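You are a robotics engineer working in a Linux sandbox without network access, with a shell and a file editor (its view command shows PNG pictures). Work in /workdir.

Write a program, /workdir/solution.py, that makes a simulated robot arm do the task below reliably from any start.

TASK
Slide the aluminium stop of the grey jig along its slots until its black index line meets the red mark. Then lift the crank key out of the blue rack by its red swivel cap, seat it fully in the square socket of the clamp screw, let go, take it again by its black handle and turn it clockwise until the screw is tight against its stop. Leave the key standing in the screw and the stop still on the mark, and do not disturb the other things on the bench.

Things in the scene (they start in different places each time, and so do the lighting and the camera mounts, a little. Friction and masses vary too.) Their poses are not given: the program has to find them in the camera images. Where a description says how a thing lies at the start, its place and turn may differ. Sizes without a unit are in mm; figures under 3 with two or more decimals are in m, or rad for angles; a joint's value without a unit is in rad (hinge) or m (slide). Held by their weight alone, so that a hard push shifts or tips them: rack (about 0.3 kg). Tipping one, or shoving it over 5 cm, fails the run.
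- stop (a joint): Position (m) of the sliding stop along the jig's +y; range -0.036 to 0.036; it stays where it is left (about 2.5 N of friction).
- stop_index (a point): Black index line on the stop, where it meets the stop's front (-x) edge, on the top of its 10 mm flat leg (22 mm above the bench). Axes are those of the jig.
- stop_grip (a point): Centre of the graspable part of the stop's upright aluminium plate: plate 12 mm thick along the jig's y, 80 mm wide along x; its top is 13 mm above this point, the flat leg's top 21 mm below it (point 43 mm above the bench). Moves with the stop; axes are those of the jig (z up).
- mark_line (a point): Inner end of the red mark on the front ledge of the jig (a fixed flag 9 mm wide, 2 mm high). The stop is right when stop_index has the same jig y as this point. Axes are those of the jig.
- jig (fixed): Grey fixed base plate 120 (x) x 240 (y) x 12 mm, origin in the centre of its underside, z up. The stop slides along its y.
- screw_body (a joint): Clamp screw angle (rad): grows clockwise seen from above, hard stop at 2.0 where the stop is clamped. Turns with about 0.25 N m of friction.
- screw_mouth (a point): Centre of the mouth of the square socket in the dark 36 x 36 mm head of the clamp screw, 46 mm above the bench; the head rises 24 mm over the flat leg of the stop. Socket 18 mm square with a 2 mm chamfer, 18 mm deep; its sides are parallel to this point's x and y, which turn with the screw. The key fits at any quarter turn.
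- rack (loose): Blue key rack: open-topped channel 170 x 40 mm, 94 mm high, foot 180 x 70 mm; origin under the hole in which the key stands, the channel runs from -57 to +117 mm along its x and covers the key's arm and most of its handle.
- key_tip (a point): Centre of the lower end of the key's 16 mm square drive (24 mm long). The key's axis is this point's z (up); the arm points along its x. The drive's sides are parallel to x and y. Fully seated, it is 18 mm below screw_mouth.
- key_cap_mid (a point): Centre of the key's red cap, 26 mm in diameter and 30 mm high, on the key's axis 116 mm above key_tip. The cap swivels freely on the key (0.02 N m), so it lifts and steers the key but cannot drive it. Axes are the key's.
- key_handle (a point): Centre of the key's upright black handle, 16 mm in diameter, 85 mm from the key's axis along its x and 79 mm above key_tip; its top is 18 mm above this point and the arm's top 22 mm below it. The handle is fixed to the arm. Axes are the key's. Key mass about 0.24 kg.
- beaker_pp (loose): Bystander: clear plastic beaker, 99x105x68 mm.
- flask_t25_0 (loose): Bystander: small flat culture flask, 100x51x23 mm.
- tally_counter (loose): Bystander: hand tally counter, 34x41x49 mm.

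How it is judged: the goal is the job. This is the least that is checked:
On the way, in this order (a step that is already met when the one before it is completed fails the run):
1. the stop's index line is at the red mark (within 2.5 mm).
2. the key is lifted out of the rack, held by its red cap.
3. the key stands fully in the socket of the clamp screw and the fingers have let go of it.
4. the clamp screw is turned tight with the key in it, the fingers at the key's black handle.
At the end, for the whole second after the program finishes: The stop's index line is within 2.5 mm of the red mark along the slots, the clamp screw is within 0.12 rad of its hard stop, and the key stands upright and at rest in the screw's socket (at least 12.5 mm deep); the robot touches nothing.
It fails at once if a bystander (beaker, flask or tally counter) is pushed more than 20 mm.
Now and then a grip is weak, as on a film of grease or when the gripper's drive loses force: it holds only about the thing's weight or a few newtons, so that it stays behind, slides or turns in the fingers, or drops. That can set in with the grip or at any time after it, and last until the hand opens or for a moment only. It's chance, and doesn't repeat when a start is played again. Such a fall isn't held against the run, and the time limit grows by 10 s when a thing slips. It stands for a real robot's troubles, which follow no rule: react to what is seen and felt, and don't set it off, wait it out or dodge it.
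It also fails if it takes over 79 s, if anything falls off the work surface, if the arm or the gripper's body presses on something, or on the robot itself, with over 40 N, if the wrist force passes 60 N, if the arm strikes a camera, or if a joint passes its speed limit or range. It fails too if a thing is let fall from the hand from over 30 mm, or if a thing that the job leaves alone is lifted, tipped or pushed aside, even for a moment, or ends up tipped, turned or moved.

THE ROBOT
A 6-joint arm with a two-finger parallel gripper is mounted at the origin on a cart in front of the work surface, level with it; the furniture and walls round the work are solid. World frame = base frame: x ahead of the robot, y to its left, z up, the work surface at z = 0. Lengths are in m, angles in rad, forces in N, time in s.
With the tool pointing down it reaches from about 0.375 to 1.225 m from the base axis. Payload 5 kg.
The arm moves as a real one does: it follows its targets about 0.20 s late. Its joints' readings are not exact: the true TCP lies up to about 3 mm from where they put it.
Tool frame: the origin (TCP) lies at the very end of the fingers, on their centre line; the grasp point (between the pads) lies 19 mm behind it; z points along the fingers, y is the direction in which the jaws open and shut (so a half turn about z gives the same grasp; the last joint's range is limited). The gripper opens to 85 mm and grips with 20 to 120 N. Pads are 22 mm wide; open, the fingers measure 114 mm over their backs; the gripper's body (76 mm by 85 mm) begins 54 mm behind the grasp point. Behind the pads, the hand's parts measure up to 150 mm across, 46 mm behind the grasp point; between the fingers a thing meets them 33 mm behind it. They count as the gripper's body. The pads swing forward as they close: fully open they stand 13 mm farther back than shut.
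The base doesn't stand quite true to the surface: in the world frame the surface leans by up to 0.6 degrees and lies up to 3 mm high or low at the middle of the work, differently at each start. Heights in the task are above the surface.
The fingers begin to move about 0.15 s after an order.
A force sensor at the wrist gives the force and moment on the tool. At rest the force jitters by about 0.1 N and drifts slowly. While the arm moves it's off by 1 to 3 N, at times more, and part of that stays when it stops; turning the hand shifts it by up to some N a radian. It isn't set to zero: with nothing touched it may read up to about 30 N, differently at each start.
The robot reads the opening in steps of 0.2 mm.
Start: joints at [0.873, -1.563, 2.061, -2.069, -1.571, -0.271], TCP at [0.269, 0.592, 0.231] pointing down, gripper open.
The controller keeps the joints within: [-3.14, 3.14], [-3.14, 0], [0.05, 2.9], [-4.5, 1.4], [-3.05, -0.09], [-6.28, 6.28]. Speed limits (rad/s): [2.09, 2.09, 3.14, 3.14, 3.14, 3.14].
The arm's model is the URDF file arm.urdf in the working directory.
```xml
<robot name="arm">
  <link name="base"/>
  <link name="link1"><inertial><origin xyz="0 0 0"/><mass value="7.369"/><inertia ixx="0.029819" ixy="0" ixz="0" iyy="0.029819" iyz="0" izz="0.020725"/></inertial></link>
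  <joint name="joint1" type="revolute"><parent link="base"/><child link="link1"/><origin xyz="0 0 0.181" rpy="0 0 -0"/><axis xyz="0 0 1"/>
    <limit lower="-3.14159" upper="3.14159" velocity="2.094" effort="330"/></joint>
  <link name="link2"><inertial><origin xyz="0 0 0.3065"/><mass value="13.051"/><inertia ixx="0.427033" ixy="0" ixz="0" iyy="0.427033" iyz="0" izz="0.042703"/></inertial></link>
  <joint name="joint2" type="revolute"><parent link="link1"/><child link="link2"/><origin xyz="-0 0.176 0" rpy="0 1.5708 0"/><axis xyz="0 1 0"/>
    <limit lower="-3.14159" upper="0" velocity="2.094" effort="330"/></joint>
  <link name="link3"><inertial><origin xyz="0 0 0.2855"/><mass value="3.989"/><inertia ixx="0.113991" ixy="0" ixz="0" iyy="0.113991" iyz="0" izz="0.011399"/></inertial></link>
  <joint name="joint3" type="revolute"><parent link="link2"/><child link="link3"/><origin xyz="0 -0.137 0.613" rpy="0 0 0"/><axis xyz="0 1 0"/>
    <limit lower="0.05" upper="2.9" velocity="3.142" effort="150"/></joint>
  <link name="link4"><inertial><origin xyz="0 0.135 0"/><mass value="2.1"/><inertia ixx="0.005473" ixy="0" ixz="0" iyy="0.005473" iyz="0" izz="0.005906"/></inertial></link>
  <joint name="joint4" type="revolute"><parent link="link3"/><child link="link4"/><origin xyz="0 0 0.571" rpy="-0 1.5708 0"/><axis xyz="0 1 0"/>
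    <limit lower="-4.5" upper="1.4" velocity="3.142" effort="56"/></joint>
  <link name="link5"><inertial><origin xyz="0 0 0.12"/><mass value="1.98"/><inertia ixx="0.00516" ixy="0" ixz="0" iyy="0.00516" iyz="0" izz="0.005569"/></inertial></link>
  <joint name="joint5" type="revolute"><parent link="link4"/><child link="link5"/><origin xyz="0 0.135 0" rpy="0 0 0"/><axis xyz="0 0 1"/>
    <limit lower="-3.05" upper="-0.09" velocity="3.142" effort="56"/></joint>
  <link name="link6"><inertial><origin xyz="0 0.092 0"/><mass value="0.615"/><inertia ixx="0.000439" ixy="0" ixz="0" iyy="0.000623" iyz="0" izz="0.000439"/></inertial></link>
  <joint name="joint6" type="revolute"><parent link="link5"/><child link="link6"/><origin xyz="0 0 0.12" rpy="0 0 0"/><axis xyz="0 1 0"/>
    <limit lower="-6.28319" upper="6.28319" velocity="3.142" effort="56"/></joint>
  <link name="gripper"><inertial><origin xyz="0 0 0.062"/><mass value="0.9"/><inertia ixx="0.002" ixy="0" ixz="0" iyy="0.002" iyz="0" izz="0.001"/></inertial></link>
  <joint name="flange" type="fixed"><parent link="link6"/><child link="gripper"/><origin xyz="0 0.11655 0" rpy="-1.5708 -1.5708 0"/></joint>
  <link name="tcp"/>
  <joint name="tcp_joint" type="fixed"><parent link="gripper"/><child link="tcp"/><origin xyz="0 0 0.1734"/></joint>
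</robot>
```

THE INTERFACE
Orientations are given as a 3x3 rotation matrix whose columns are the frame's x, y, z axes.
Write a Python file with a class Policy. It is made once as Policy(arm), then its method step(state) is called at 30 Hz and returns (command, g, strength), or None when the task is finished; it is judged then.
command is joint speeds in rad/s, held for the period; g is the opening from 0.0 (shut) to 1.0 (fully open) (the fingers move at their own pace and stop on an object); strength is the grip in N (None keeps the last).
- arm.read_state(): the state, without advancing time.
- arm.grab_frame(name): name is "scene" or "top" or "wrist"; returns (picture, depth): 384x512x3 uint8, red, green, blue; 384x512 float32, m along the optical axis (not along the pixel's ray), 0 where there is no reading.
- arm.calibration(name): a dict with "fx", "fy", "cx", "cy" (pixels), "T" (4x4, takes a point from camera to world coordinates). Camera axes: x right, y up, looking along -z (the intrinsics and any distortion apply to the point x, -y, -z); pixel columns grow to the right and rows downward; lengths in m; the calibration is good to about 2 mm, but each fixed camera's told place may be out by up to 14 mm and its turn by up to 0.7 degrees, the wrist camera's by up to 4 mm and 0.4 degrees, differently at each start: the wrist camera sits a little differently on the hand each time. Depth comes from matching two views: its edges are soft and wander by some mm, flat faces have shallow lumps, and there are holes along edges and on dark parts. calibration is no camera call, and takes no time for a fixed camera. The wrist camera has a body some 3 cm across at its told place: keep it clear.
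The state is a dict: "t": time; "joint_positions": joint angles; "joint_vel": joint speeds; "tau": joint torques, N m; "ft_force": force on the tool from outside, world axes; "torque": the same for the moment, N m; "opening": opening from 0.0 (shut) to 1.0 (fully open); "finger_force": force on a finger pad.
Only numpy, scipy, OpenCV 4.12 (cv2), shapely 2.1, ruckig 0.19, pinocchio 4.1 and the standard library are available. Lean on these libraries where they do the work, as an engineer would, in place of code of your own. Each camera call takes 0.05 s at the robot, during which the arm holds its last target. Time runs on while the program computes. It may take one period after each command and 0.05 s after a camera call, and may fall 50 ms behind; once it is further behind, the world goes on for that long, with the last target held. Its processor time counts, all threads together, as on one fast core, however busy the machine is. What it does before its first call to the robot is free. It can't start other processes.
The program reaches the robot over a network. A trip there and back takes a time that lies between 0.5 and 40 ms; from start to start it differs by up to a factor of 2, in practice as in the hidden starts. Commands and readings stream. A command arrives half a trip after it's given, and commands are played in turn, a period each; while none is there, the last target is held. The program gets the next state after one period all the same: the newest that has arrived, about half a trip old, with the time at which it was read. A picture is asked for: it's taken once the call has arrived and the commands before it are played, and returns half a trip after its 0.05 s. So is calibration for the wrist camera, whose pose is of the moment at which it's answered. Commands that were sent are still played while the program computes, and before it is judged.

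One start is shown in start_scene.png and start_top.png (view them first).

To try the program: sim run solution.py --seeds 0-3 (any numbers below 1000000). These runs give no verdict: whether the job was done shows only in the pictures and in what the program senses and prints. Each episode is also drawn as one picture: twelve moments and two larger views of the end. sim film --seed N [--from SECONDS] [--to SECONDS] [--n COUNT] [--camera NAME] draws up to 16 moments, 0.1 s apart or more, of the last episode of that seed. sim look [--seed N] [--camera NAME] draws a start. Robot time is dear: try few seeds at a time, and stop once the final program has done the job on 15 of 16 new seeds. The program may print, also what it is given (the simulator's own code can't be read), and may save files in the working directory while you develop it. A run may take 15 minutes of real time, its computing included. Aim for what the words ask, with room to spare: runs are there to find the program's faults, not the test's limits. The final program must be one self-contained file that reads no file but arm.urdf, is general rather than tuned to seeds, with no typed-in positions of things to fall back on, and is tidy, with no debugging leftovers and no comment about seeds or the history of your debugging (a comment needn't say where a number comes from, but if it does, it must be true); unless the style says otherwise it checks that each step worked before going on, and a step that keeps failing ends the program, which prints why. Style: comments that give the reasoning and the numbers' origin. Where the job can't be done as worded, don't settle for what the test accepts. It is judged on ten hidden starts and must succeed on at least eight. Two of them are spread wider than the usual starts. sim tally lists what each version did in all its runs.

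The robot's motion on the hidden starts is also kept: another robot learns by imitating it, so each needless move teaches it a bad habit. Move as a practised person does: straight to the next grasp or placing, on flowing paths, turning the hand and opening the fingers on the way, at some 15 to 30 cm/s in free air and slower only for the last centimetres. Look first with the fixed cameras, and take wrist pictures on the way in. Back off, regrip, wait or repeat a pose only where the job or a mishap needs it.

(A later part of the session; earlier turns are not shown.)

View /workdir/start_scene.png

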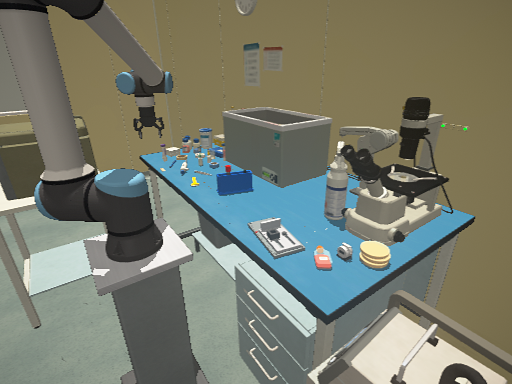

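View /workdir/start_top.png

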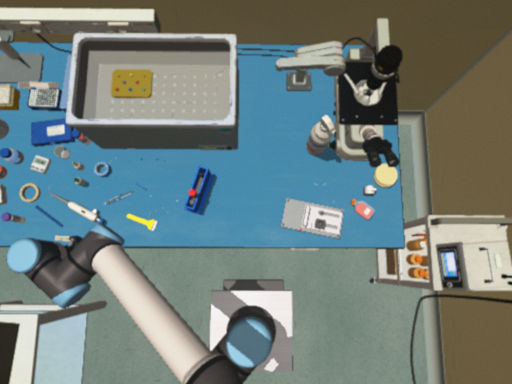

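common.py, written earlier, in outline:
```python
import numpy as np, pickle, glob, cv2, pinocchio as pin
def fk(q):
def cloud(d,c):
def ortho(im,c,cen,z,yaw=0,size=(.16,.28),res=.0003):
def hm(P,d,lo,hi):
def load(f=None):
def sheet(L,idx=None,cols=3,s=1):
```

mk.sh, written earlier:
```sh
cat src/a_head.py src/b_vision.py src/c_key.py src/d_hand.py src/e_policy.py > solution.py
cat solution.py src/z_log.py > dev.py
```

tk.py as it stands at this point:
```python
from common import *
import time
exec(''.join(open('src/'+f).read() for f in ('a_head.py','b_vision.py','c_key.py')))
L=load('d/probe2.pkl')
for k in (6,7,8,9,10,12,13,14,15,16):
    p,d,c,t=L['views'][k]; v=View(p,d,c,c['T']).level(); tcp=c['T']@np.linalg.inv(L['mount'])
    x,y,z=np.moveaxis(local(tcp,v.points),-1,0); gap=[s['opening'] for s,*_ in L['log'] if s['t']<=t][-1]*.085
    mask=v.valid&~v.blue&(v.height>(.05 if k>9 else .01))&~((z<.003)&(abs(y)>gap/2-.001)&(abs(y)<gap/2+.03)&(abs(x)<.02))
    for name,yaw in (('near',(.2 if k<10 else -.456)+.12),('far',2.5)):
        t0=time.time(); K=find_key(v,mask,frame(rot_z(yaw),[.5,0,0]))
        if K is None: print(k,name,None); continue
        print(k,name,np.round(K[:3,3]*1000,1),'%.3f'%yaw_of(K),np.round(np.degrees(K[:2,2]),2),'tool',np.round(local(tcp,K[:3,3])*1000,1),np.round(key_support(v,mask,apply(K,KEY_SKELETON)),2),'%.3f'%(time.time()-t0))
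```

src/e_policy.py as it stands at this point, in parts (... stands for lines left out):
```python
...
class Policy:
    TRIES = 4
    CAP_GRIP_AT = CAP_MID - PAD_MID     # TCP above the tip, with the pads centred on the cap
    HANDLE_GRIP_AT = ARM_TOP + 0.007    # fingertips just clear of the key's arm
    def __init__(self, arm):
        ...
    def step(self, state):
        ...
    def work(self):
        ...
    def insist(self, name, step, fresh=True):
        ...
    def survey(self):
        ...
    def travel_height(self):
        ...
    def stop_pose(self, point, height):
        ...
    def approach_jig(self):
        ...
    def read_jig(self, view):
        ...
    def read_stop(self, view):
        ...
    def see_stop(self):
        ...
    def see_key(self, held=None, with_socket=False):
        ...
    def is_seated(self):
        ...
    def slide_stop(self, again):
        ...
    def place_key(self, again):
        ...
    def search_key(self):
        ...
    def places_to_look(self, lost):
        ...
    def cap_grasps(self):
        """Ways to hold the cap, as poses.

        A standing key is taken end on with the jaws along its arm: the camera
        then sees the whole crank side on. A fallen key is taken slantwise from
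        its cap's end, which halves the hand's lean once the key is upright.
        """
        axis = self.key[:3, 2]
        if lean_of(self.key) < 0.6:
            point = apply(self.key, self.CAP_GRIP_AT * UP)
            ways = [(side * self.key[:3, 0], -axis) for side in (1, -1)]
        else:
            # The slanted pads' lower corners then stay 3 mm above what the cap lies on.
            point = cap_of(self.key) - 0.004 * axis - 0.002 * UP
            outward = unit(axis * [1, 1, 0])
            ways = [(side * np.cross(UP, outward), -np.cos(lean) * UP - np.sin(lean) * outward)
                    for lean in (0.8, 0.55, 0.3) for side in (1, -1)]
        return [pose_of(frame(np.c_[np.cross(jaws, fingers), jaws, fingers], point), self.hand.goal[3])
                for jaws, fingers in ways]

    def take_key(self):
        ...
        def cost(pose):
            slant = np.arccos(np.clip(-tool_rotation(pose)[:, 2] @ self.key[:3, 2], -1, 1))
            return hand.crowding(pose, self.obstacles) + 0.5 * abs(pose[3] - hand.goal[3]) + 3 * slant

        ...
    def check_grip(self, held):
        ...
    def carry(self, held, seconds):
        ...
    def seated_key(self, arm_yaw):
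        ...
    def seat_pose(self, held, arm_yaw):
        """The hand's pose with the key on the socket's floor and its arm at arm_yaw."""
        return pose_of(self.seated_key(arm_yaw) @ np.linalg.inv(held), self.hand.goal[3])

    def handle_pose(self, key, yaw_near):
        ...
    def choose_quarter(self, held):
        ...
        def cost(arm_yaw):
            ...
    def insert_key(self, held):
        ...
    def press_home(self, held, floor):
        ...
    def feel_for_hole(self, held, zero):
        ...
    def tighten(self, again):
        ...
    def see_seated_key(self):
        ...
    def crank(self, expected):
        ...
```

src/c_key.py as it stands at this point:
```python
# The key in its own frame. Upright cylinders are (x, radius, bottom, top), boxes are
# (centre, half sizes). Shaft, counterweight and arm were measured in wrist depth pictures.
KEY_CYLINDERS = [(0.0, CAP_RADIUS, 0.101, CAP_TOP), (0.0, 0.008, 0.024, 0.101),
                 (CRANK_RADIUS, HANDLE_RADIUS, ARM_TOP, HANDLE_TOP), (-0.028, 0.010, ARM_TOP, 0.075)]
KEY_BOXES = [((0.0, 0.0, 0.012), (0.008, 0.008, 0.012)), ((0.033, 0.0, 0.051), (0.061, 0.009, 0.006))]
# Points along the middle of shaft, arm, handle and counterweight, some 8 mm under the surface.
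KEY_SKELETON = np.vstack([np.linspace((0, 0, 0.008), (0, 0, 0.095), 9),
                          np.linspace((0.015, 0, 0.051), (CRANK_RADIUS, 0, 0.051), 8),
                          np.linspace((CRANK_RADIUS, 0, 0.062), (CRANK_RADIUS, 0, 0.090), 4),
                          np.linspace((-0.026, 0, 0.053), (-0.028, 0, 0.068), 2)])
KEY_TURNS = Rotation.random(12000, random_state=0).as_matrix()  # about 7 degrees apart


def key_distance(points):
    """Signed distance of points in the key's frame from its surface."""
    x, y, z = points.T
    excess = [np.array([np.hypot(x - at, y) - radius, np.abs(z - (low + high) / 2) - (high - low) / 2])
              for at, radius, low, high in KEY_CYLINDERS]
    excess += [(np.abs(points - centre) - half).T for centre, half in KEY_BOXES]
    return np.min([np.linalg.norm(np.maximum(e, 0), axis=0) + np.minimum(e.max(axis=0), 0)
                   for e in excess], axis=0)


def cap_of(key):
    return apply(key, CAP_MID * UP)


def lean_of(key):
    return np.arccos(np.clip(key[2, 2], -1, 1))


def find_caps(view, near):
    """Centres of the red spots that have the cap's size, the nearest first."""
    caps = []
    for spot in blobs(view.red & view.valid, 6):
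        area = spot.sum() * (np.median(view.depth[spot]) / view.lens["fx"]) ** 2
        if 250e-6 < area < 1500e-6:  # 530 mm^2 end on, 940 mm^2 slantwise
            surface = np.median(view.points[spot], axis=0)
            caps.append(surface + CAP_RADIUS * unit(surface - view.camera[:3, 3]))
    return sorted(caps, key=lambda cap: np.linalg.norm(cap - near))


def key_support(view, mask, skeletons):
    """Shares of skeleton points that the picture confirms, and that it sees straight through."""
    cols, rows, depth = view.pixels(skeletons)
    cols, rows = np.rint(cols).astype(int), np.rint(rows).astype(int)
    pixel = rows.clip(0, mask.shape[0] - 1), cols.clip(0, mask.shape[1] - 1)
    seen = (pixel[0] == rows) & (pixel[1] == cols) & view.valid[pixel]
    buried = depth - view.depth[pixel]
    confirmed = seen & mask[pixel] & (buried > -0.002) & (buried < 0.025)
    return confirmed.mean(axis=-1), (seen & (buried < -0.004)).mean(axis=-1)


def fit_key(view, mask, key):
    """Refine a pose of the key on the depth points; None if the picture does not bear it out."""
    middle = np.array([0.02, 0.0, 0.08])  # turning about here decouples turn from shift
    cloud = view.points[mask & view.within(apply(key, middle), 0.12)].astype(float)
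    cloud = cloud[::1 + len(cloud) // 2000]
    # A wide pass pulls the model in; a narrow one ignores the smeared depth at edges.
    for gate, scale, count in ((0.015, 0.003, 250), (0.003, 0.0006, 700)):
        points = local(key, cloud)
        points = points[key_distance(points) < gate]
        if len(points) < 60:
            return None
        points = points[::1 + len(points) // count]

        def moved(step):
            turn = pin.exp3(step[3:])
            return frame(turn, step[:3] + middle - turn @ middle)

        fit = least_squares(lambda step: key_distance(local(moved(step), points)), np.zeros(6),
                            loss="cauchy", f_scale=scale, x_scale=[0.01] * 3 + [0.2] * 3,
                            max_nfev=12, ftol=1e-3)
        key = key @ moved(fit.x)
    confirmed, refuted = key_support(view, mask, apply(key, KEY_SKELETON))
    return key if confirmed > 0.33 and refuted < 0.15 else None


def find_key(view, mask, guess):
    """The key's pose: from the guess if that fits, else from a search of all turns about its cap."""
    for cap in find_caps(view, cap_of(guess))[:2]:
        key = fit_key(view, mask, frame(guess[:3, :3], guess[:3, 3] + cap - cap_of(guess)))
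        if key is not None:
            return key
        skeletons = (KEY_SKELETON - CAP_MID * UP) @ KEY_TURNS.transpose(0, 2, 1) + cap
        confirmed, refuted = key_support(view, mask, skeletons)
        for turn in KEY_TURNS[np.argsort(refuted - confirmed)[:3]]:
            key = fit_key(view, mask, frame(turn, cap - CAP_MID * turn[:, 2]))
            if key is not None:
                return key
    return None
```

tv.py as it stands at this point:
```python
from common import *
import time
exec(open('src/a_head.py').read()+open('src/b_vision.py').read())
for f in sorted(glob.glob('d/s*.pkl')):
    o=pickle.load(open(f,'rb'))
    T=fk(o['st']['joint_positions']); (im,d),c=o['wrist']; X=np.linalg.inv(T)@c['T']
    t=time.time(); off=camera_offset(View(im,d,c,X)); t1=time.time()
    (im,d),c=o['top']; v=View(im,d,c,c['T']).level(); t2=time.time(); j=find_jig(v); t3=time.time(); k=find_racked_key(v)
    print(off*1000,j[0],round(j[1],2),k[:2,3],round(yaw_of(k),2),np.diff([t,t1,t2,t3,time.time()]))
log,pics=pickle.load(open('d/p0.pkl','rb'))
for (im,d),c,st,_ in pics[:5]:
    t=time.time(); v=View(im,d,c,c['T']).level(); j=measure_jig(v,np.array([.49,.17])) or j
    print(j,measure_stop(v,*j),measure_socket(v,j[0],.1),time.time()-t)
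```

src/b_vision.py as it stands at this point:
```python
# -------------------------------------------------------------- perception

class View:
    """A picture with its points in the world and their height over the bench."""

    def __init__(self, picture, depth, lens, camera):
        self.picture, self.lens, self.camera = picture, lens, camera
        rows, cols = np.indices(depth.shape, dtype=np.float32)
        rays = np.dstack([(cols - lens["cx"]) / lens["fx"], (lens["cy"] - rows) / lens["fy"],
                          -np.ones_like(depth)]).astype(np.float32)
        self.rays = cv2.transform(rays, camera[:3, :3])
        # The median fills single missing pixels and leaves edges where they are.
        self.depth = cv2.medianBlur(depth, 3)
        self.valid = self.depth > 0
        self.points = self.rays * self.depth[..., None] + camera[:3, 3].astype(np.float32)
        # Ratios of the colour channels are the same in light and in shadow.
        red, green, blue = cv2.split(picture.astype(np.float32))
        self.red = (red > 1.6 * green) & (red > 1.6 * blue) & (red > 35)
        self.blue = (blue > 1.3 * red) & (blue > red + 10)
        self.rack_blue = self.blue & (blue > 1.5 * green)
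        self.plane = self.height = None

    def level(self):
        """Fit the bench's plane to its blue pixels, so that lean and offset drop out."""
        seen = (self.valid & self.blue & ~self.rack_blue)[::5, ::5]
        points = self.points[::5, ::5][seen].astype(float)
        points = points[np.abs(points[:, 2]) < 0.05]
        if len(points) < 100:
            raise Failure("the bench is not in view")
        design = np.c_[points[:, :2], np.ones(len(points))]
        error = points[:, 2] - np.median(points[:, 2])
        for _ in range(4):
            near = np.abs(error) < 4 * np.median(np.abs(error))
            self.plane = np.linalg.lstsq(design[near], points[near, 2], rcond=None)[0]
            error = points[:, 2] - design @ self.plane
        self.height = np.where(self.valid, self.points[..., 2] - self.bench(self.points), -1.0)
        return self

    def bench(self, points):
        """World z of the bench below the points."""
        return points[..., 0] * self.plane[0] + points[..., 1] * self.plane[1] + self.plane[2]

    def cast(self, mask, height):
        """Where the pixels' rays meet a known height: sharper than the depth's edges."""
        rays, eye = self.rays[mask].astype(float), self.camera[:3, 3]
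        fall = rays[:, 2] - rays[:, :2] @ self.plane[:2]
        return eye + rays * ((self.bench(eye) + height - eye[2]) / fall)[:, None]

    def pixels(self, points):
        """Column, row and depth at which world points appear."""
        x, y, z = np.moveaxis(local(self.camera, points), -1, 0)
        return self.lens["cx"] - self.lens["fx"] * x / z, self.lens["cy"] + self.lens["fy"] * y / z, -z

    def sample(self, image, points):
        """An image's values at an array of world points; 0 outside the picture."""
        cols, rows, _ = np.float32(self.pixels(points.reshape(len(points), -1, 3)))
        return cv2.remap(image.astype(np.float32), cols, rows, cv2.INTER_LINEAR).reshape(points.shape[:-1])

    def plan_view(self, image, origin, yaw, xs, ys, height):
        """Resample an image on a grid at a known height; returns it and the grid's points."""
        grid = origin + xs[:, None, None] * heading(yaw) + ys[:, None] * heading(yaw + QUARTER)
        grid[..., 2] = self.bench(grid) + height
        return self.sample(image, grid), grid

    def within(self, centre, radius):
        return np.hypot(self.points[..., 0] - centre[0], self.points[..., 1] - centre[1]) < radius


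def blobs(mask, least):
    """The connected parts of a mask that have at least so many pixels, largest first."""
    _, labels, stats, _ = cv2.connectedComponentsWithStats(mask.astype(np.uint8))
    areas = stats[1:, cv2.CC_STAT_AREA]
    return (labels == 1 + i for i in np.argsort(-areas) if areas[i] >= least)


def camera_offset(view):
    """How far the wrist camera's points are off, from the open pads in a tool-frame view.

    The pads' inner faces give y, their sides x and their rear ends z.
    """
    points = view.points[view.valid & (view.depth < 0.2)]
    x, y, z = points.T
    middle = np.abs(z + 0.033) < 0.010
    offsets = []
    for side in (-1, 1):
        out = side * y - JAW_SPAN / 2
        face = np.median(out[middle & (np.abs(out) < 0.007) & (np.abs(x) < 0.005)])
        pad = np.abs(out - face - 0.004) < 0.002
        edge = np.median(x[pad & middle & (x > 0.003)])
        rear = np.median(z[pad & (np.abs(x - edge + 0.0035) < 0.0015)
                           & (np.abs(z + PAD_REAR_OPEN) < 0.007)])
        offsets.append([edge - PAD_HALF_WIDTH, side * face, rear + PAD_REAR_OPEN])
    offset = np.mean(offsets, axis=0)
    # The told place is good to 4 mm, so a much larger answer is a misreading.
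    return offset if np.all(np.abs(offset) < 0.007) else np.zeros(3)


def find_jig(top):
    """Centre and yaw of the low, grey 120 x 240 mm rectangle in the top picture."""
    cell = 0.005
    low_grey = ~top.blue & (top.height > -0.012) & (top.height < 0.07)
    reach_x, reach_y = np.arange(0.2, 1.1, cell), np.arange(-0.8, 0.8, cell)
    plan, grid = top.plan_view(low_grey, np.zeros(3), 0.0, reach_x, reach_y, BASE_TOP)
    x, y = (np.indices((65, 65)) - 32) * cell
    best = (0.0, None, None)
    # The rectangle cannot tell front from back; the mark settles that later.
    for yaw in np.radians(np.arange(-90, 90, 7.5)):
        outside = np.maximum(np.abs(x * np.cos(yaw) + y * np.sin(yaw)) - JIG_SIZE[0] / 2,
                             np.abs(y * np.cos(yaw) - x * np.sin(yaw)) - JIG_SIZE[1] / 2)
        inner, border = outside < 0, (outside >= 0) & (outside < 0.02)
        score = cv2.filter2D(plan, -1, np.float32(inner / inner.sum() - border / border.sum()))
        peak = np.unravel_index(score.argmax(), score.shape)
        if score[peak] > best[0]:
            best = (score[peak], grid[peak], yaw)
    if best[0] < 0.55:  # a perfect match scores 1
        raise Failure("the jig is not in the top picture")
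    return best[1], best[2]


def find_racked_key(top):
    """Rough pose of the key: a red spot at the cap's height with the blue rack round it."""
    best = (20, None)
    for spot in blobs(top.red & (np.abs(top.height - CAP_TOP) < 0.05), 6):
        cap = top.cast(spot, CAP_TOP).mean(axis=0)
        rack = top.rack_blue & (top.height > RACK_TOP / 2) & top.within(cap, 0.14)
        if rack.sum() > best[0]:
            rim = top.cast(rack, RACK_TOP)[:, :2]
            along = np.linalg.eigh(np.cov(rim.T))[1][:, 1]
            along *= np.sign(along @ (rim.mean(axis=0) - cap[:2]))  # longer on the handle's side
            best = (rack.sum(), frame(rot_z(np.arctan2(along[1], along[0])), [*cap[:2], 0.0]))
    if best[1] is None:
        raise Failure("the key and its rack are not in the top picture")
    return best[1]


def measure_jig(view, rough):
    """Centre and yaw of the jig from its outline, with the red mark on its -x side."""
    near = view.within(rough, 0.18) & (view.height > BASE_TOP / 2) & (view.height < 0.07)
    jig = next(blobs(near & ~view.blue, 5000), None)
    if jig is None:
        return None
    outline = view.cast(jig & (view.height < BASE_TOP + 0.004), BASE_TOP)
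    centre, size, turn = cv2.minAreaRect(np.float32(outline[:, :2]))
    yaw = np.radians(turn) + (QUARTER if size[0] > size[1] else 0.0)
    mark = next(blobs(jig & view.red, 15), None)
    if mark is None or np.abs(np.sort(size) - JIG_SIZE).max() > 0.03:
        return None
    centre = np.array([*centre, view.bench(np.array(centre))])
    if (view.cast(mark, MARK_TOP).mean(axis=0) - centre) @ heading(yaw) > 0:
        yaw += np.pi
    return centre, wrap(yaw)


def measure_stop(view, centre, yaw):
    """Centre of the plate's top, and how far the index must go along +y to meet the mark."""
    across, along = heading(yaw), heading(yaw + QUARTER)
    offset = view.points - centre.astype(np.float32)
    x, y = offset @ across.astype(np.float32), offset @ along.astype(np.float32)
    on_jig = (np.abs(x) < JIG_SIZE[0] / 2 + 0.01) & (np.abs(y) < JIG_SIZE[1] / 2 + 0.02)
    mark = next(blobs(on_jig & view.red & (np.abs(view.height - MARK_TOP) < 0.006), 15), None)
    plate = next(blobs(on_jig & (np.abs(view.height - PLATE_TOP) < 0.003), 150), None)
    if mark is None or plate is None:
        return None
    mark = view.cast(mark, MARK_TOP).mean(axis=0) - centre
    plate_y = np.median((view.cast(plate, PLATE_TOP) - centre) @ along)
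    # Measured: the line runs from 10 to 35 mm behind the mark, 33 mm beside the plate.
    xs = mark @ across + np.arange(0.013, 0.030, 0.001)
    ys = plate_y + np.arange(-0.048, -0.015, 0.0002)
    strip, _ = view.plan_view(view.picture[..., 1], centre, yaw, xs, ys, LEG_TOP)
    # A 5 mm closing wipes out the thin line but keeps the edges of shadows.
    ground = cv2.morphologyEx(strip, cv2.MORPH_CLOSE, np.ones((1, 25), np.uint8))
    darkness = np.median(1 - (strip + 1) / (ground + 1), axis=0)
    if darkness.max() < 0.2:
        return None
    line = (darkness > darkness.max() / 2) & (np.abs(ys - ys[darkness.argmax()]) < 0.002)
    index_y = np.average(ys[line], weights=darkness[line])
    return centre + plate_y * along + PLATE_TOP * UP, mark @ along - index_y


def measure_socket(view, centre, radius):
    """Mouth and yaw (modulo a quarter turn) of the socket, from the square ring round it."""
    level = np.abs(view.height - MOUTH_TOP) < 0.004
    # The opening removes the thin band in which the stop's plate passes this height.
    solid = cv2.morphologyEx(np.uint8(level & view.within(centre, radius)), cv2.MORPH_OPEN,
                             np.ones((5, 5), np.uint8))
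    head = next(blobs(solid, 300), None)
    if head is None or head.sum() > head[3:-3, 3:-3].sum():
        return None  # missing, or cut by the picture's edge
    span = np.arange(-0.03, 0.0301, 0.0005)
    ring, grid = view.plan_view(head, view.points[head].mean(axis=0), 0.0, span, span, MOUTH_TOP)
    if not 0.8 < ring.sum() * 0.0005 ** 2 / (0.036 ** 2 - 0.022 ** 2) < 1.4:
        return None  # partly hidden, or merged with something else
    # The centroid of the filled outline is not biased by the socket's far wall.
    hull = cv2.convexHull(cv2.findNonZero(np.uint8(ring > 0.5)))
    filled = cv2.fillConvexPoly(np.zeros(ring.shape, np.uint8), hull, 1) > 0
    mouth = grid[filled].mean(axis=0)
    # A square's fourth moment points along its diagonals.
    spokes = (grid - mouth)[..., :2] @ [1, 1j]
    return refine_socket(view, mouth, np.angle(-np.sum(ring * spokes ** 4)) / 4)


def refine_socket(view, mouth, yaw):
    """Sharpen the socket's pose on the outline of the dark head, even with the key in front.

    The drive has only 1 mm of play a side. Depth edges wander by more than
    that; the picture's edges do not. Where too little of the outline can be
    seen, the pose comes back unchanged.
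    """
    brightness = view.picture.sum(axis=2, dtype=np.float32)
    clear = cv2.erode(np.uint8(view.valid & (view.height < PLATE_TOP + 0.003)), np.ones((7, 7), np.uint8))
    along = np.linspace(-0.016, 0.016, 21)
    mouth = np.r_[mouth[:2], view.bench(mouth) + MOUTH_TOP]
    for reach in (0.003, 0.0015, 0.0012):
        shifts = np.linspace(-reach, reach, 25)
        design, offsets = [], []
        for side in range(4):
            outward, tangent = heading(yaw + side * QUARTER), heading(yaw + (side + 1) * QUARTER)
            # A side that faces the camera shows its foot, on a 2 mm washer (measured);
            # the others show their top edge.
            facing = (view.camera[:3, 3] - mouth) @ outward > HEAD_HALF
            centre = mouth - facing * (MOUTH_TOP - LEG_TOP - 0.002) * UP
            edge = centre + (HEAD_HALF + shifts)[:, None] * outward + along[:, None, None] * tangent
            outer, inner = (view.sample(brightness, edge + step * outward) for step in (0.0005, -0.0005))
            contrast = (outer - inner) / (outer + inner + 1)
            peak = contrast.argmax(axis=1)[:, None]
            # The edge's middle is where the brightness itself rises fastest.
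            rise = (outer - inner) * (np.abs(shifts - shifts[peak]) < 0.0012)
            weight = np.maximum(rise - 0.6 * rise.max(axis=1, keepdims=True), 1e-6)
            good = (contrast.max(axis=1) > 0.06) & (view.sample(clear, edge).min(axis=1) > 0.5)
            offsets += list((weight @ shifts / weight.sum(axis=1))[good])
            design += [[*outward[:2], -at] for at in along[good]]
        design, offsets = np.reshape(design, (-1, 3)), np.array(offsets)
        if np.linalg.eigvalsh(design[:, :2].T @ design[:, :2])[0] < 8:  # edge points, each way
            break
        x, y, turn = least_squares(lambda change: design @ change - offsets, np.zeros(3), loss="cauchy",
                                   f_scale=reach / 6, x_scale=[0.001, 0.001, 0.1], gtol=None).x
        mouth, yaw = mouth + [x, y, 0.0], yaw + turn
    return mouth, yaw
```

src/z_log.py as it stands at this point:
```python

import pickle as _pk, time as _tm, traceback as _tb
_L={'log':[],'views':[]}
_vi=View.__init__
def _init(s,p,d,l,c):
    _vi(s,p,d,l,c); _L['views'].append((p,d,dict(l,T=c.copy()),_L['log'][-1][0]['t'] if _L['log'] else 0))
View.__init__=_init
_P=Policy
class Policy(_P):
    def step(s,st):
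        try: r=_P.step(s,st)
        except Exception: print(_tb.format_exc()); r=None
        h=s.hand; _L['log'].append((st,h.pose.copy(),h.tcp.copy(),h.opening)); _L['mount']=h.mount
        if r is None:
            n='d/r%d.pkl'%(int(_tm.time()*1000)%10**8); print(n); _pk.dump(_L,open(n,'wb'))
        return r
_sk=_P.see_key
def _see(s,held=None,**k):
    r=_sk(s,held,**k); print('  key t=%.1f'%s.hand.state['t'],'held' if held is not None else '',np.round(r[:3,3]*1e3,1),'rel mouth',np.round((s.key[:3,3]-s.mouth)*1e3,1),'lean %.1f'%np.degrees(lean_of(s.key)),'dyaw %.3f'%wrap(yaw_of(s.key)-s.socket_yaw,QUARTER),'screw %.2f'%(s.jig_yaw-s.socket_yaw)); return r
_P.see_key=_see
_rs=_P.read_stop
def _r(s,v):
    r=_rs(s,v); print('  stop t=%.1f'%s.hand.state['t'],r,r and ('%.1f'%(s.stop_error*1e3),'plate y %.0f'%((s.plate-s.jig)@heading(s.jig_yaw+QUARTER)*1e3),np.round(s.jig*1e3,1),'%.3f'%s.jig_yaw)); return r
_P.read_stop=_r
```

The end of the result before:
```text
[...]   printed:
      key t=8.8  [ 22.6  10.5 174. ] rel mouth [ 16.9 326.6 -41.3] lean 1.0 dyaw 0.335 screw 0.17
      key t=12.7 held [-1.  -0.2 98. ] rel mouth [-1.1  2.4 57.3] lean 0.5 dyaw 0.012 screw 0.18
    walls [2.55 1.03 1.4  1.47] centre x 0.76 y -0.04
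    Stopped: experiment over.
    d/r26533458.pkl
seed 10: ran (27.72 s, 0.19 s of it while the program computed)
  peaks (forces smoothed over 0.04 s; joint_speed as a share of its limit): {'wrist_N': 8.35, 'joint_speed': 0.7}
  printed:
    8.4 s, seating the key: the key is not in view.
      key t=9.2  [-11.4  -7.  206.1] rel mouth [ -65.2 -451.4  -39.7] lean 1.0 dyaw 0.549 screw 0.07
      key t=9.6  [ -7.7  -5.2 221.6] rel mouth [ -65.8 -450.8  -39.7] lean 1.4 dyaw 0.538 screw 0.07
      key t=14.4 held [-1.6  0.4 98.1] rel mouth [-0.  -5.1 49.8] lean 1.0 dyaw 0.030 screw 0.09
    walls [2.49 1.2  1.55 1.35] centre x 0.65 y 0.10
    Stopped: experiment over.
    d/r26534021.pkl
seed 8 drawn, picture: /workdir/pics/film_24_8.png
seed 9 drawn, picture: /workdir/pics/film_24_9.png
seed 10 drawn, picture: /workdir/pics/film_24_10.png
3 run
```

```bash
cd /workdir; cat > tk2.py <<'E'
from common import *
import sys
exec(''.join(open('src/'+f).read() for f in ('a_head.py','b_vision.py','c_key.py')))
L=load('d/r26534021.pkl'); 
def mk(k):
    p,d,c,t=L['views'][k]; v=View(p,d,c,c['T']).level(); tcp=c['T']@np.linalg.inv(L['mount'])
    x,y,z=np.moveaxis(local(tcp,v.points),-1,0); gap=[s['opening'] for s,*_ in L['log'] if s['t']<=t][-1]*.085
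    return v,v.valid&~v.blue&(v.height>.005)&~((z<.003)&(abs(y)>gap/2-.001)&(abs(y)<gap/2+.03)&(abs(x)<.02)),tcp
v,m,tcp=mk(7); K=find_key(v,m,np.eye(4)); print(K)
v,m,tcp=mk(6); print(local(tcp,K[:3,3]),find_caps(v,cap_of(K)),cap_of(K),key_support(v,m,apply(K,KEY_SKELETON)),fit_key(v,m,K))
p,d,c,t=L['views'][1]; print(find_racked_key(View(p,d,c,c['T']).level()))
cv2.imwrite('m.png',np.hstack([v.picture[...,::-1],v.picture[...,::-1]*m[...,None]+np.uint8(m[...,None]*40),L['views'][7][0][...,::-1]]))
E
python3 tk2.py
```

View /workdir/m.png

```text
[[ 0.9643 -0.2647  0.0133  0.4324]
 [ 0.2648  0.9643 -0.0083 -0.2867]
 [-0.0106  0.0115  0.9999  0.0082]
 [ 0.      0.      0.      1.    ]]
[-0.0248 -0.0134  0.1726] [array([ 0.4335, -0.2891,  0.1267])] [ 0.4339 -0.2877  0.1242] (np.float64(0.30434782608695654), np.float64(0.0)) None
[[ 0.9755 -0.2199  0.      0.4284]
 [ 0.2199  0.9755  0.     -0.2708]
 [ 0.      0.      1.      0.    ]
 [ 0.      0.      0.      1.    ]]
```

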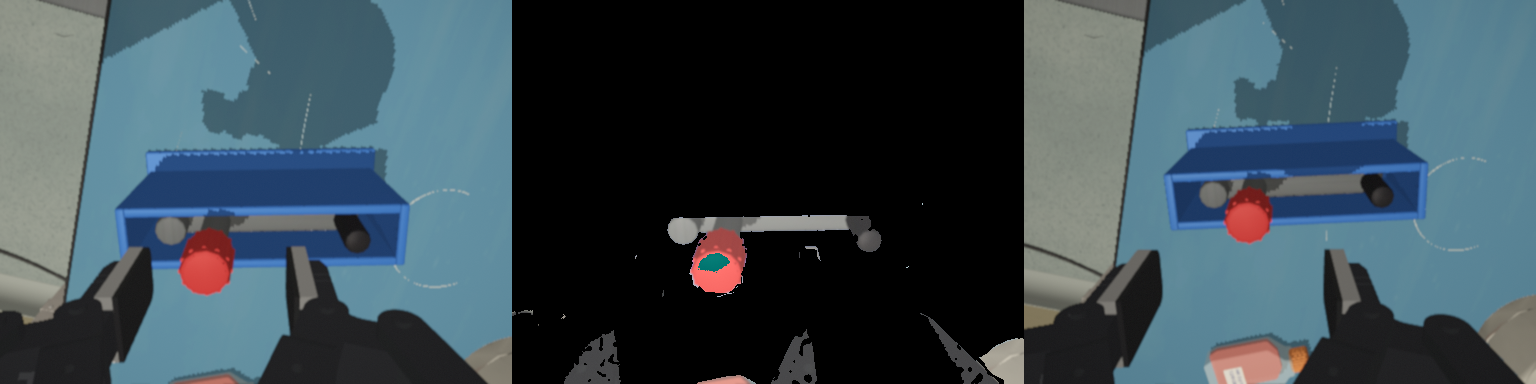

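```bash
cd /workdir; python3 - <<'E'
s=open('src/e_policy.py').read()
s=s.replace('''            return hand.crowding(pose, self.obstacles) + 0.5 * abs(pose[3] - hand.goal[3]) + 3 * slant
''','''            # With the camera leading, it looks down into the rack before the hand arrives.
            trailing = heading(pose[3])[:2] @ (pose[:2] - hand.goal[:2]) < 0
            return (hand.crowding(pose, self.obstacles) + 0.5 * abs(pose[3] - hand.goal[3])
                    + 3 * slant + 0.6 * trailing)
''')
s=s.replace('''            point = apply(self.key, self.CAP_GRIP_AT * UP)
            ways = [(side * self.key[:3, 0], -axis) for side in (1, -1)]''','''            axis = UP if lean_of(self.key) < 0.05 else axis  # so little is not worth tilting for
            point = cap_of(self.key) - PAD_MID * axis
            jaws = unit(np.cross(self.key[:3, 1], axis))
            ways = [(side * jaws, -axis) for side in (1, -1)]''')
s=s.replace('''        return pose_of(self.seated_key(arm_yaw) @ np.linalg.inv(held), self.hand.goal[3])''','''        pose = pose_of(self.seated_key(arm_yaw) @ np.linalg.inv(held), self.hand.goal[3])
        # Measured by touching the socket's walls: the pictures alone aim half a millimetre short.
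        pose[:3] += 0.0005 * heading(pose[3])
        return pose''')
open('src/e_policy.py','w').write(s)
s=open('src/c_key.py').read()
s=s.replace("confirmed > 0.33 and refuted < 0.15","confirmed > 0.25 and refuted < 0.12")
open('src/c_key.py','w').write(s)
s=open('src/b_vision.py').read()
s=s.replace("(blue > red + 10)","(blue > red + 14)")
open('src/b_vision.py','w').write(s)
s=open('src/z_log.py').read()
s=s.replace("        if r is None:\n","""        if h.opening==0 and len(h.states)>7 and 0<h.states[0]['finger_force'] and st['finger_force']<.7*h.strength and not getattr(s,'_w',0)>st['t']-1 and h.states[0]['finger_force']>0.1 and abs(h.states[0]['opening']-h.states[1]['opening'])<.01: s._w=st['t']; print('  WEAK t=%.1f'%st['t'],st['finger_force'],h.gap)
        if r is None:\n""")
open('src/z_log.py','w').write(s)
E
sh mk.sh; sim run dev.py --seeds 10-17 | grep -v 'stop t=\|drawn'
```

```text
seed 10: ran (22.66 s, 0.11 s of it while the program computed)
  peaks (forces smoothed over 0.04 s; joint_speed as a share of its limit): {'wrist_N': 24.15, 'joint_speed': 0.72}
  printed:
      key t=8.4  [ 28.3   9.3 172.7] rel mouth [ -62.8 -453.8  -39.8] lean 0.4 dyaw 0.561 screw 0.07
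      key t=12.8 held [-1.1 -0.2 97.9] rel mouth [-0.5 -2.8 50. ] lean 0.5 dyaw 0.018 screw 0.09
      key t=14.7 held [-0.   0.7 97.8] rel mouth [ -0.7  -1.3 -17.9] lean 0.6 dyaw 0.008 screw 0.09
      key t=16.1  [ 53.4  26.5 149.6] rel mouth [  0.4  -0.9 -18. ] lean 0.6 dyaw 0.000 screw 0.09
      key t=21.2  [ 84.6  -1.8 141. ] rel mouth [ -1.6  -1.  -17.3] lean 0.1 dyaw -0.437 screw 0.09
    Done: index 0.9 mm from the mark, key 17.3 mm deep and leaning 0.1 degrees, screw about 0.03 rad from its stop.
    d/r26614081.pkl
seed 11: ran (21.14 s, 0.06 s of it while the program computed)
  peaks (forces smoothed over 0.04 s; joint_speed as a share of its limit): {'wrist_N': 13.7, 'joint_speed': 0.71}
  printed:
      key t=8.0  [ 23.5   7.4 172.4] rel mouth [-164.2 -195.5  -39. ] lean 1.2 dyaw 0.480 screw 0.49
      key t=11.7 held [ 1.4  0.2 97.9] rel mouth [-3.  -3.2 60.1] lean 0.8 dyaw 0.014 screw 0.49
      key t=13.6 held [ 2.   1.4 97.8] rel mouth [ -0.9  -0.1 -18.2] lean 0.5 dyaw 0.004 screw 0.49
      key t=15.0  [ 53.1  26.2 150.6] rel mouth [  2.4  -0.7 -18. ] lean 0.5 dyaw -0.001 screw 0.49
      key t=19.8  [ 84.2   0.  141.8] rel mouth [  0.3  -3.2 -17.8] lean 1.2 dyaw -0.040 screw 0.49
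    Done: index 0.6 mm from the mark, key 17.8 mm deep and leaning 1.2 degrees, screw about 0.03 rad from its stop.
    d/r26615508.pkl
seed 12: ran (23.82 s, 0.17 s of it while the program computed)
  peaks (forces smoothed over 0.04 s; joint_speed as a share of its limit): {'wrist_N': 15.79, 'joint_speed': 0.7}
  printed:
      key t=9.3  [ 23.5  -9.1 174.6] rel mouth [-13.4 518.3 -41.6] lean 0.7 dyaw 0.028 screw 0.15
      key t=14.0 held [-0.6  0.1 97.7] rel mouth [ 0.2  1.1 46.7] lean 0.9 dyaw 0.014 screw 0.16
      key t=15.9 held [ 0.6 -0.9 97.6] rel mouth [  0.1   1.3 -17.6] lean 0.7 dyaw -0.001 screw 0.16
      key t=17.4  [ 52.  -26.4 150.1] rel mouth [  2.   -1.5 -17.6] lean 0.4 dyaw 0.010 screw 0.16
      key t=22.4  [ 87.4  -1.1 141.3] rel mouth [  0.5  -0.3 -17.6] lean 0.3 dyaw -0.375 screw 0.16
    Done: index 0.6 mm from the mark, key 17.6 mm deep and leaning 0.3 degrees, screw about 0.03 rad from its stop.
    d/r26618841.pkl
seed 13: ran (23.12 s, 0.07 s of it while the program computed)
  peaks (forces smoothed over 0.04 s; joint_speed as a share of its limit): {'wrist_N': 15.29, 'joint_speed': 0.69}
  printed:
      key t=9.3  [ 24.4   5.4 172. ] rel mouth [131.2 365.  -39.1] lean 1.2 dyaw 0.228 screw 0.49
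      key t=13.5 held [ 1.5  0.2 98.2] rel mouth [-0.5  2.8 51.6] lean 0.8 dyaw 0.005 screw 0.49
      key t=15.4 held [ 1.9 -0.7 98. ] rel mouth [  0.3   0.5 -18. ] lean 0.5 dyaw 0.001 screw 0.49
      key t=16.9  [ 54.  -26.6 150. ] rel mouth [  0.5  -1.1 -17.7] lean 0.3 dyaw 0.025 screw 0.49
      key t=21.8  [ 85.9  -1.5 140.8] rel mouth [ -0.7  -0.7 -17.5] lean 0.3 dyaw -0.029 screw 0.49
    Done: index 0.1 mm from the mark, key 17.5 mm deep and leaning 0.3 degrees, screw about 0.04 rad from its stop.
    d/r26617328.pkl
seed 14: ran (22.56 s, 0.13 s of it while the program computed)
  peaks (forces smoothed over 0.04 s; joint_speed as a share of its limit): {'wrist_N': 17.57, 'joint_speed': 0.67}
  printed:
      key t=8.8  [ 21.    5.2 175.1] rel mouth [-81.9 379.9 -42.3] lean 0.3 dyaw 0.559 screw 0.59
      key t=13.0 held [-0.2 -0.2 98.2] rel mouth [-1.1  3.3 53.1] lean 0.3 dyaw -0.014 screw 0.58
      key t=14.9 held [-1.1  0.2 98.1] rel mouth [ -0.   -0.6 -18.7] lean 0.4 dyaw 0.003 screw 0.58
      key t=16.5  [ 55.7 -25.9 151. ] rel mouth [ -0.1  -0.9 -18.2] lean 0.5 dyaw 0.003 screw 0.58
      key t=21.1  [ 83.8   0.  141.7] rel mouth [ -1.   -0.1 -18. ] lean 0.4 dyaw 0.049 screw 0.58
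    Done: index 0.8 mm from the mark, key 18.0 mm deep and leaning 0.4 degrees, screw about 0.04 rad from its stop.
    d/r26643764.pkl
seed 15: ran (22.08 s, 0.17 s of it while the program computed)
  peaks (forces smoothed over 0.04 s; joint_speed as a share of its limit): {'wrist_N': 18.47, 'joint_speed': 0.69}
  printed:
      key t=8.4  [ 19.6  -0.5 174. ] rel mouth [  47.7 -328.   -40.6] lean 0.1 dyaw 0.451 screw 0.32
      key t=12.4 held [-0.7  0.  96.9] rel mouth [ 1.4 -6.1 55.8] lean 0.8 dyaw 0.011 screw 0.32
      key t=14.2 held [-2.1  0.3 96.7] rel mouth [  0.2  -0.2 -15.4] lean 0.6 dyaw 0.000 screw 0.32
      key t=15.7  [ 54.8  24.9 148.9] rel mouth [  1.2   1.9 -16.1] lean 0.7 dyaw -0.011 screw 0.32
      key t=20.7  [ 85.5  -2.6 140.5] rel mouth [  0.5  -3.1 -16.2] lean 0.7 dyaw -0.200 screw 0.32
    Done: index 0.2 mm from the mark, key 16.2 mm deep and leaning 0.7 degrees, screw about 0.04 rad from its stop.
    d/r26650640.pkl
seed 16: ran (24.77 s, 0.07 s of it while the program computed)
  peaks (forces smoothed over 0.04 s; joint_speed as a share of its limit): {'wrist_N': 13.82, 'joint_speed': 0.63}
  printed:
      key t=10.0  [ 21.1   2.3 174.6] rel mouth [-110.6  566.8  -41.7] lean 0.4 dyaw 0.614 screw 0.24
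      key t=15.0 held [ 0. -0. 98.] rel mouth [ 0.4  2.9 44.9] lean 0.7 dyaw -0.001 screw 0.23
      key t=16.9 held [-0.6 -0.3 97.9] rel mouth [  0.4  -0.2 -18.3] lean 0.2 dyaw 0.002 screw 0.23
      key t=18.4  [ 55.1 -24.6 151. ] rel mouth [  1.3  -1.3 -18.2] lean 0.6 dyaw -0.001 screw 0.23
      key t=23.4  [ 83.4  -0.2 141.6] rel mouth [ -1.8  -0.7 -17.1] lean 1.2 dyaw -0.307 screw 0.23
    Done: index 0.0 mm from the mark, key 17.1 mm deep and leaning 1.2 degrees, screw about 0.02 rad from its stop.
    d/r26652028.pkl
seed 17: ran (22.12 s, 0.06 s of it while the program computed)
  peaks (forces smoothed over 0.04 s; joint_speed as a share of its limit): {'wrist_N': 16.63, 'joint_speed': 0.71}
  printed:
      key t=8.0  [ 23.4   3.8 176.3] rel mouth [ -10.8 -402.9  -42.8] lean 0.1 dyaw 0.180 screw 0.00
      key t=12.2 held [-1.4  0.1 97.9] rel mouth [-0.7 -2.1 53.9] lean 0.3 dyaw 0.000 screw 0.01
      key t=14.1 held [-0.8  1.2 97.6] rel mouth [ -0.2  -1.  -17.9] lean 0.5 dyaw 0.007 screw 0.01
      key t=15.6  [ 52.1  28.4 151. ] rel mouth [  1.3   1.2 -17.9] lean 0.6 dyaw -0.002 screw 0.01
      key t=20.8  [ 83.9  -0.6 141.6] rel mouth [  0.5  -2.2 -16.8] lean 1.1 dyaw -0.513 screw 0.01
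    Done: index 0.5 mm from the mark, key 16.8 mm deep and leaning 1.1 degrees, screw about 0.04 rad from its stop.
    d/r26650349.pkl
8 run
```

```bash
cd /workdir; python3 -c "
from common import *
exec(''.join(open('src/'+f).read() for f in ('a_head.py','b_vision.py','c_key.py')))
for f in ('r26650640','r26652028'):
  L=load('d/%s.pkl'%f); print(L['mount'][:3,3])
  for k,(p,d,c,t) in enumerate(L['views']):
    if k<2: continue
    v=View(p,d,c,c['T']).level(); h=v.height[v.valid&~v.blue]*1e3
    print(k,round(t,1),v.plane,[round(float(np.median(h[abs(h-a)<3.5])),1) for a in (12,22,46,56) if (abs(h-a)<3.5).sum()>200])
L=load('d/r26650640.pkl'); trace(L,13.2,14.6,2); F=np.array([s['ft_force'] for s,*_ in L['log']]); 
"; ls pics | tail -12
```

```bash
cd /workdir; cp $(ls -t pics/film_*_15.png | head -1) m.png
```

View /workdir/m.png

```text
[ 0.0726  0.0165 -0.141 ]
2 2.1 [ 0.0081  0.0001 -0.0064] [12.2, 22.3, 46.4, 55.3]
3 2.7 [ 0.0088  0.0009 -0.0085] [12.3, 22.3, 46.6, 55.4]
4 5.5 [ 0.0093  0.0007 -0.0064] [12.2, 22.3, 46.1, 55.6]
5 6.2 [ 0.0093  0.0008 -0.005 ] [12.2, 22.3, 46.2, 55.5]
6 8.4 [ 0.0067  0.0109 -0.0064] []
7 12.3 [-0.0002  0.0122 -0.0044] [12.2, 22.2, 46.6, 55.4]
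8 14.1 [-0.0002  0.0124 -0.0035] [12.2, 22.2, 46.7, 55.4]
9 15.6 [ 0.0081  0.0112 -0.0079] [12.2, 22.2, 46.7, 55.5]
10 20.6 [ 0.0038 -0.0016 -0.0056] [12.2, 22.2, 46.9]
[ 0.0745  0.0135 -0.1403]
2 3.5 [ 0.0011 -0.0059  0.0029] [12.0, 22.1, 45.8, 54.5]
3 4.4 [ 0.0008 -0.0055  0.0024] [12.0, 21.9, 46.1, 54.8]
4 7.0 [ 0.0011 -0.0054  0.0018] [12.0, 22.0, 46.3, 54.9]
5 7.7 [ 0.0008 -0.0055  0.0021] [12.0, 22.0, 46.3, 54.8]
6 10.0 [ 0.0026 -0.0072  0.0037] []
7 15.0 [-0.004  -0.0073  0.0047] [12.1, 21.9, 44.9, 54.7]
8 16.8 [-0.0044 -0.0068  0.0046] [12.1, 22.0, 46.2, 54.7]
9 18.4 [-0.0024 -0.0092  0.0027] [12.1, 22.1, 44.6, 56.0]
10 23.4 [-0.0042 -0.006   0.0059] [12.0, 22.1, 46.2, 54.7]
13.22 [437.4  52.5 144.8] [ 0.2 -0.  -5.8] 5.662 [-0.7 -1.9 -0.3] [ 0.05 -0.04 -0.06] 24.0 78
13.28 [437.3  52.5 142.8] [ 0.2 -0.  -5. ] 5.662 [-0.6 -2.  -0.6] [ 0.05 -0.04 -0.06] 24.0 78
13.35 [437.5  52.5 141.3] [ 0.1  0.  -4.7] 5.662 [-0.7 -2.3  0.8] [ 0.   -0.   -0.06] 24.0 79
13.42 [437.4  52.5 139.7] [ 0.2  0.  -4.3] 5.662 [-1.2 -2.6 -0.5] [-0.26  0.13 -0.05] 24.0 79
13.48 [437.3  52.5 138.3] [ 0.2 -0.  -4.4] 5.662 [-0.9 -2.5 -0.6] [-0.27  0.09 -0.06] 24.0 79
13.55 [437.3  52.5 137. ] [ 0.2 -0.  -5. ] 5.662 [-1.3 -2.9 -0.7] [-0.27  0.09 -0.06] 24.0 79
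13.62 [437.4  52.5 135.7] [ 0.2 -0.  -6. ] 5.662 [-1.3 -2.9 -0.3] [-0.27  0.08 -0.06] 24.0 79
13.68 [437.4  52.5 134.1] [ 0.2 -0.  -6.8] 5.662 [-1.1 -2.9 -0.6] [-0.26  0.09 -0.05] 24.0 79
13.75 [437.4  52.5 132.3] [ 0.2 -0.  -7.3] 5.662 [-1.2 -2.8 -0.5] [-0.28  0.11 -0.05] 24.0 79
13.82 [437.4  52.5 130.2] [ 0.2 -0.  -7. ] 5.662 [-1.  -2.8 -0.1] [-0.27  0.09 -0.07] 24.0 79
13.88 [437.4  52.5 128.1] [ 0.2 -0.  -6. ] 5.662 [-1.2 -2.8 -0.5] [-0.27  0.07 -0.05] 24.0 79
13.95 [437.4  52.5 126.1] [ 0.2 -0.  -4.8] 5.662 [-1.2 -2.5 -0.6] [-0.27  0.05 -0.05] 24.0 79
14.02 [437.3  52.5 124.4] [ 0.2 -0.  -3.9] 5.662 [-1.  -2.7 -0.5] [-0.28  0.03 -0.04] 24.0 79
14.08 [437.8  52.4 123.4] [-0.3  0.1 -0.1] 5.662 [-2.7 -3.3 18.5] [-0.46  0.58 -0.06] 24.0 81
14.15 [438.5  52.1 123.4] [-0.9  0.4 -0.1] 5.662 [-4.2 -3.2 21.2] [-0.42  1.15 -0.04] 24.0 81
14.28 [438.3  52.2 123.6] [-0.7  0.3 -0.3] 5.662 [-3.5 -3.2 13.7] [-0.38  0.84 -0.06] 24.0 81
14.34 [438.1  52.3 123.6] [-0.6  0.3 -0.3] 5.662 [-2.9 -3.3 11.3] [-0.37  0.7  -0.06] 24.0 80
14.41 [437.8  52.4 123.5] [-0.3  0.1  0. ] 5.662 [-0.8 -2.   2.2] [ 0.06 -0.04 -0.05] 28.8 0
14.47 [437.6  52.5 123.3] [-0.   0.   3.7] 5.662 [-0.8 -1.9  2.3] [ 0.05 -0.05 -0.05] 38.6 0
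14.54 [437.5  52.5 123.5] [ 0.1 -0.  12.7] 5.662 [-0.8 -2.   2. ] [ 0.05 -0.04 -0.05] 44.8 0
film_32_15.png
film_32_16.png
film_32_17.png
film_3_0.png
look_1.png
look_2.png
look_3.png
look_4.png
look_5.png
look_6.png
look_7.png
look_8.png
```

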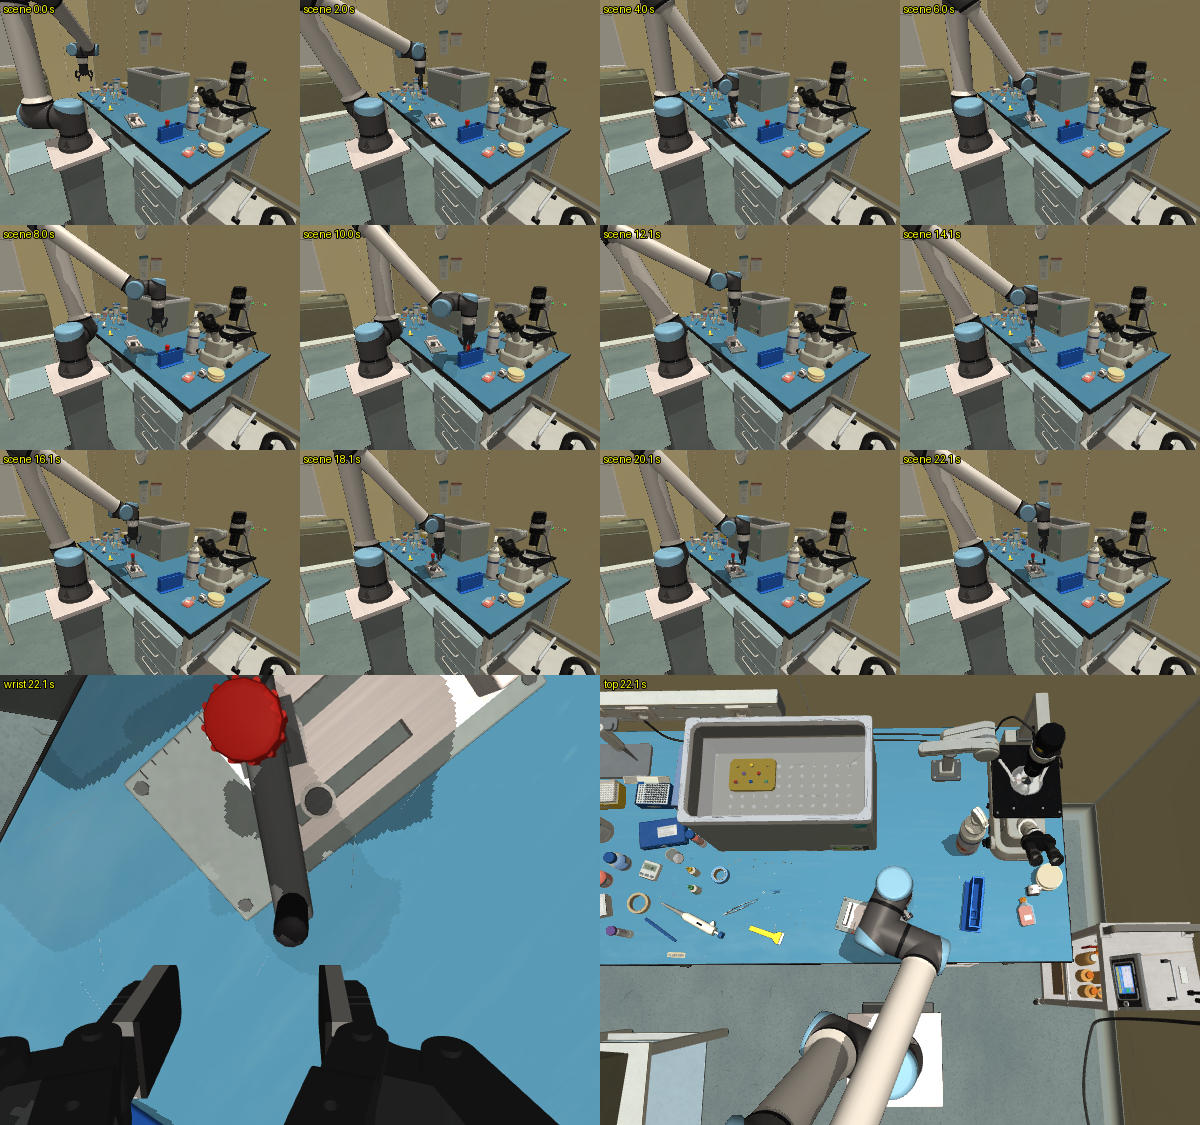

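```bash
cd /workdir; python3 -c "
from common import *
exec(''.join(open('src/'+f).read() for f in ('a_head.py','b_vision.py','c_key.py')))
for f in sorted(glob.glob('d/r266*.pkl'))+glob.glob('d/r2631*.pkl'):
  L=load(f); ts=np.array([s['t'] for s,*_ in L['log']]); Z=np.array([T[2,3] for _,_,T,_ in L['log']]); out=[]
  def one(k):
    p,d,c,t=L['views'][k]; v=View(p,d,c,c['T']).level(); tcp=c['T']@np.linalg.inv(L['mount']); i=np.searchsorted(ts,t)+1
    return v,tcp,i
  v4,t4,_=one(4); P=t4[:3,3]
  for k in (3,5):
    v,tcp,i=one(k); dz=v.bench(P)-v4.bench(P); s=slice(i-3,i+4); o=np.argsort(Z[s])
    out.append('gap %.0f assumed %+.0f true %+.0f'%(1e3*(ts[i+1]-ts[i]-1/30-.05),1e3*(np.interp(tcp[2,3],Z[s][o],ts[s][o])-ts[i]),1e3*(np.interp(tcp[2,3]-dz,Z[s][o],ts[s][o])-ts[i])))
  print(f,out)
"
```

```text
d/r26614081.pkl ['gap 8 assumed +9 true +2', 'gap -0 assumed +0 true -1']
d/r26615508.pkl ['gap 8 assumed +9 true +15', 'gap -0 assumed +0 true -1']
d/r26617328.pkl ['gap 17 assumed +18 true +17', 'gap 17 assumed +15 true +6']
d/r26618841.pkl ['gap 8 assumed +9 true +2', 'gap -0 assumed +0 true -0']
d/r26643764.pkl ['gap -0 assumed +0 true +6', 'gap -0 assumed +0 true -1']
d/r26650349.pkl ['gap -0 assumed +0 true +4', 'gap -0 assumed +0 true -1']
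d/r26650640.pkl ['gap 17 assumed +17 true +2', 'gap 17 assumed +15 true +8']
d/r26652028.pkl ['gap -0 assumed +0 true +6', 'gap 0 assumed +0 true -1']
d/r26317195.pkl ['gap 0 assumed -0 true +3', 'gap -0 assumed +0 true -1']
d/r26314820.pkl ['gap -0 assumed +0 true +6', 'gap 0 assumed +0 true -1']
d/r26315745.pkl ['gap -0 assumed +0 true +7', 'gap -0 assumed +0 true -1']
d/r26316994.pkl ['gap -0 assumed -0 true +8', 'gap 0 assumed +0 true -1']
```

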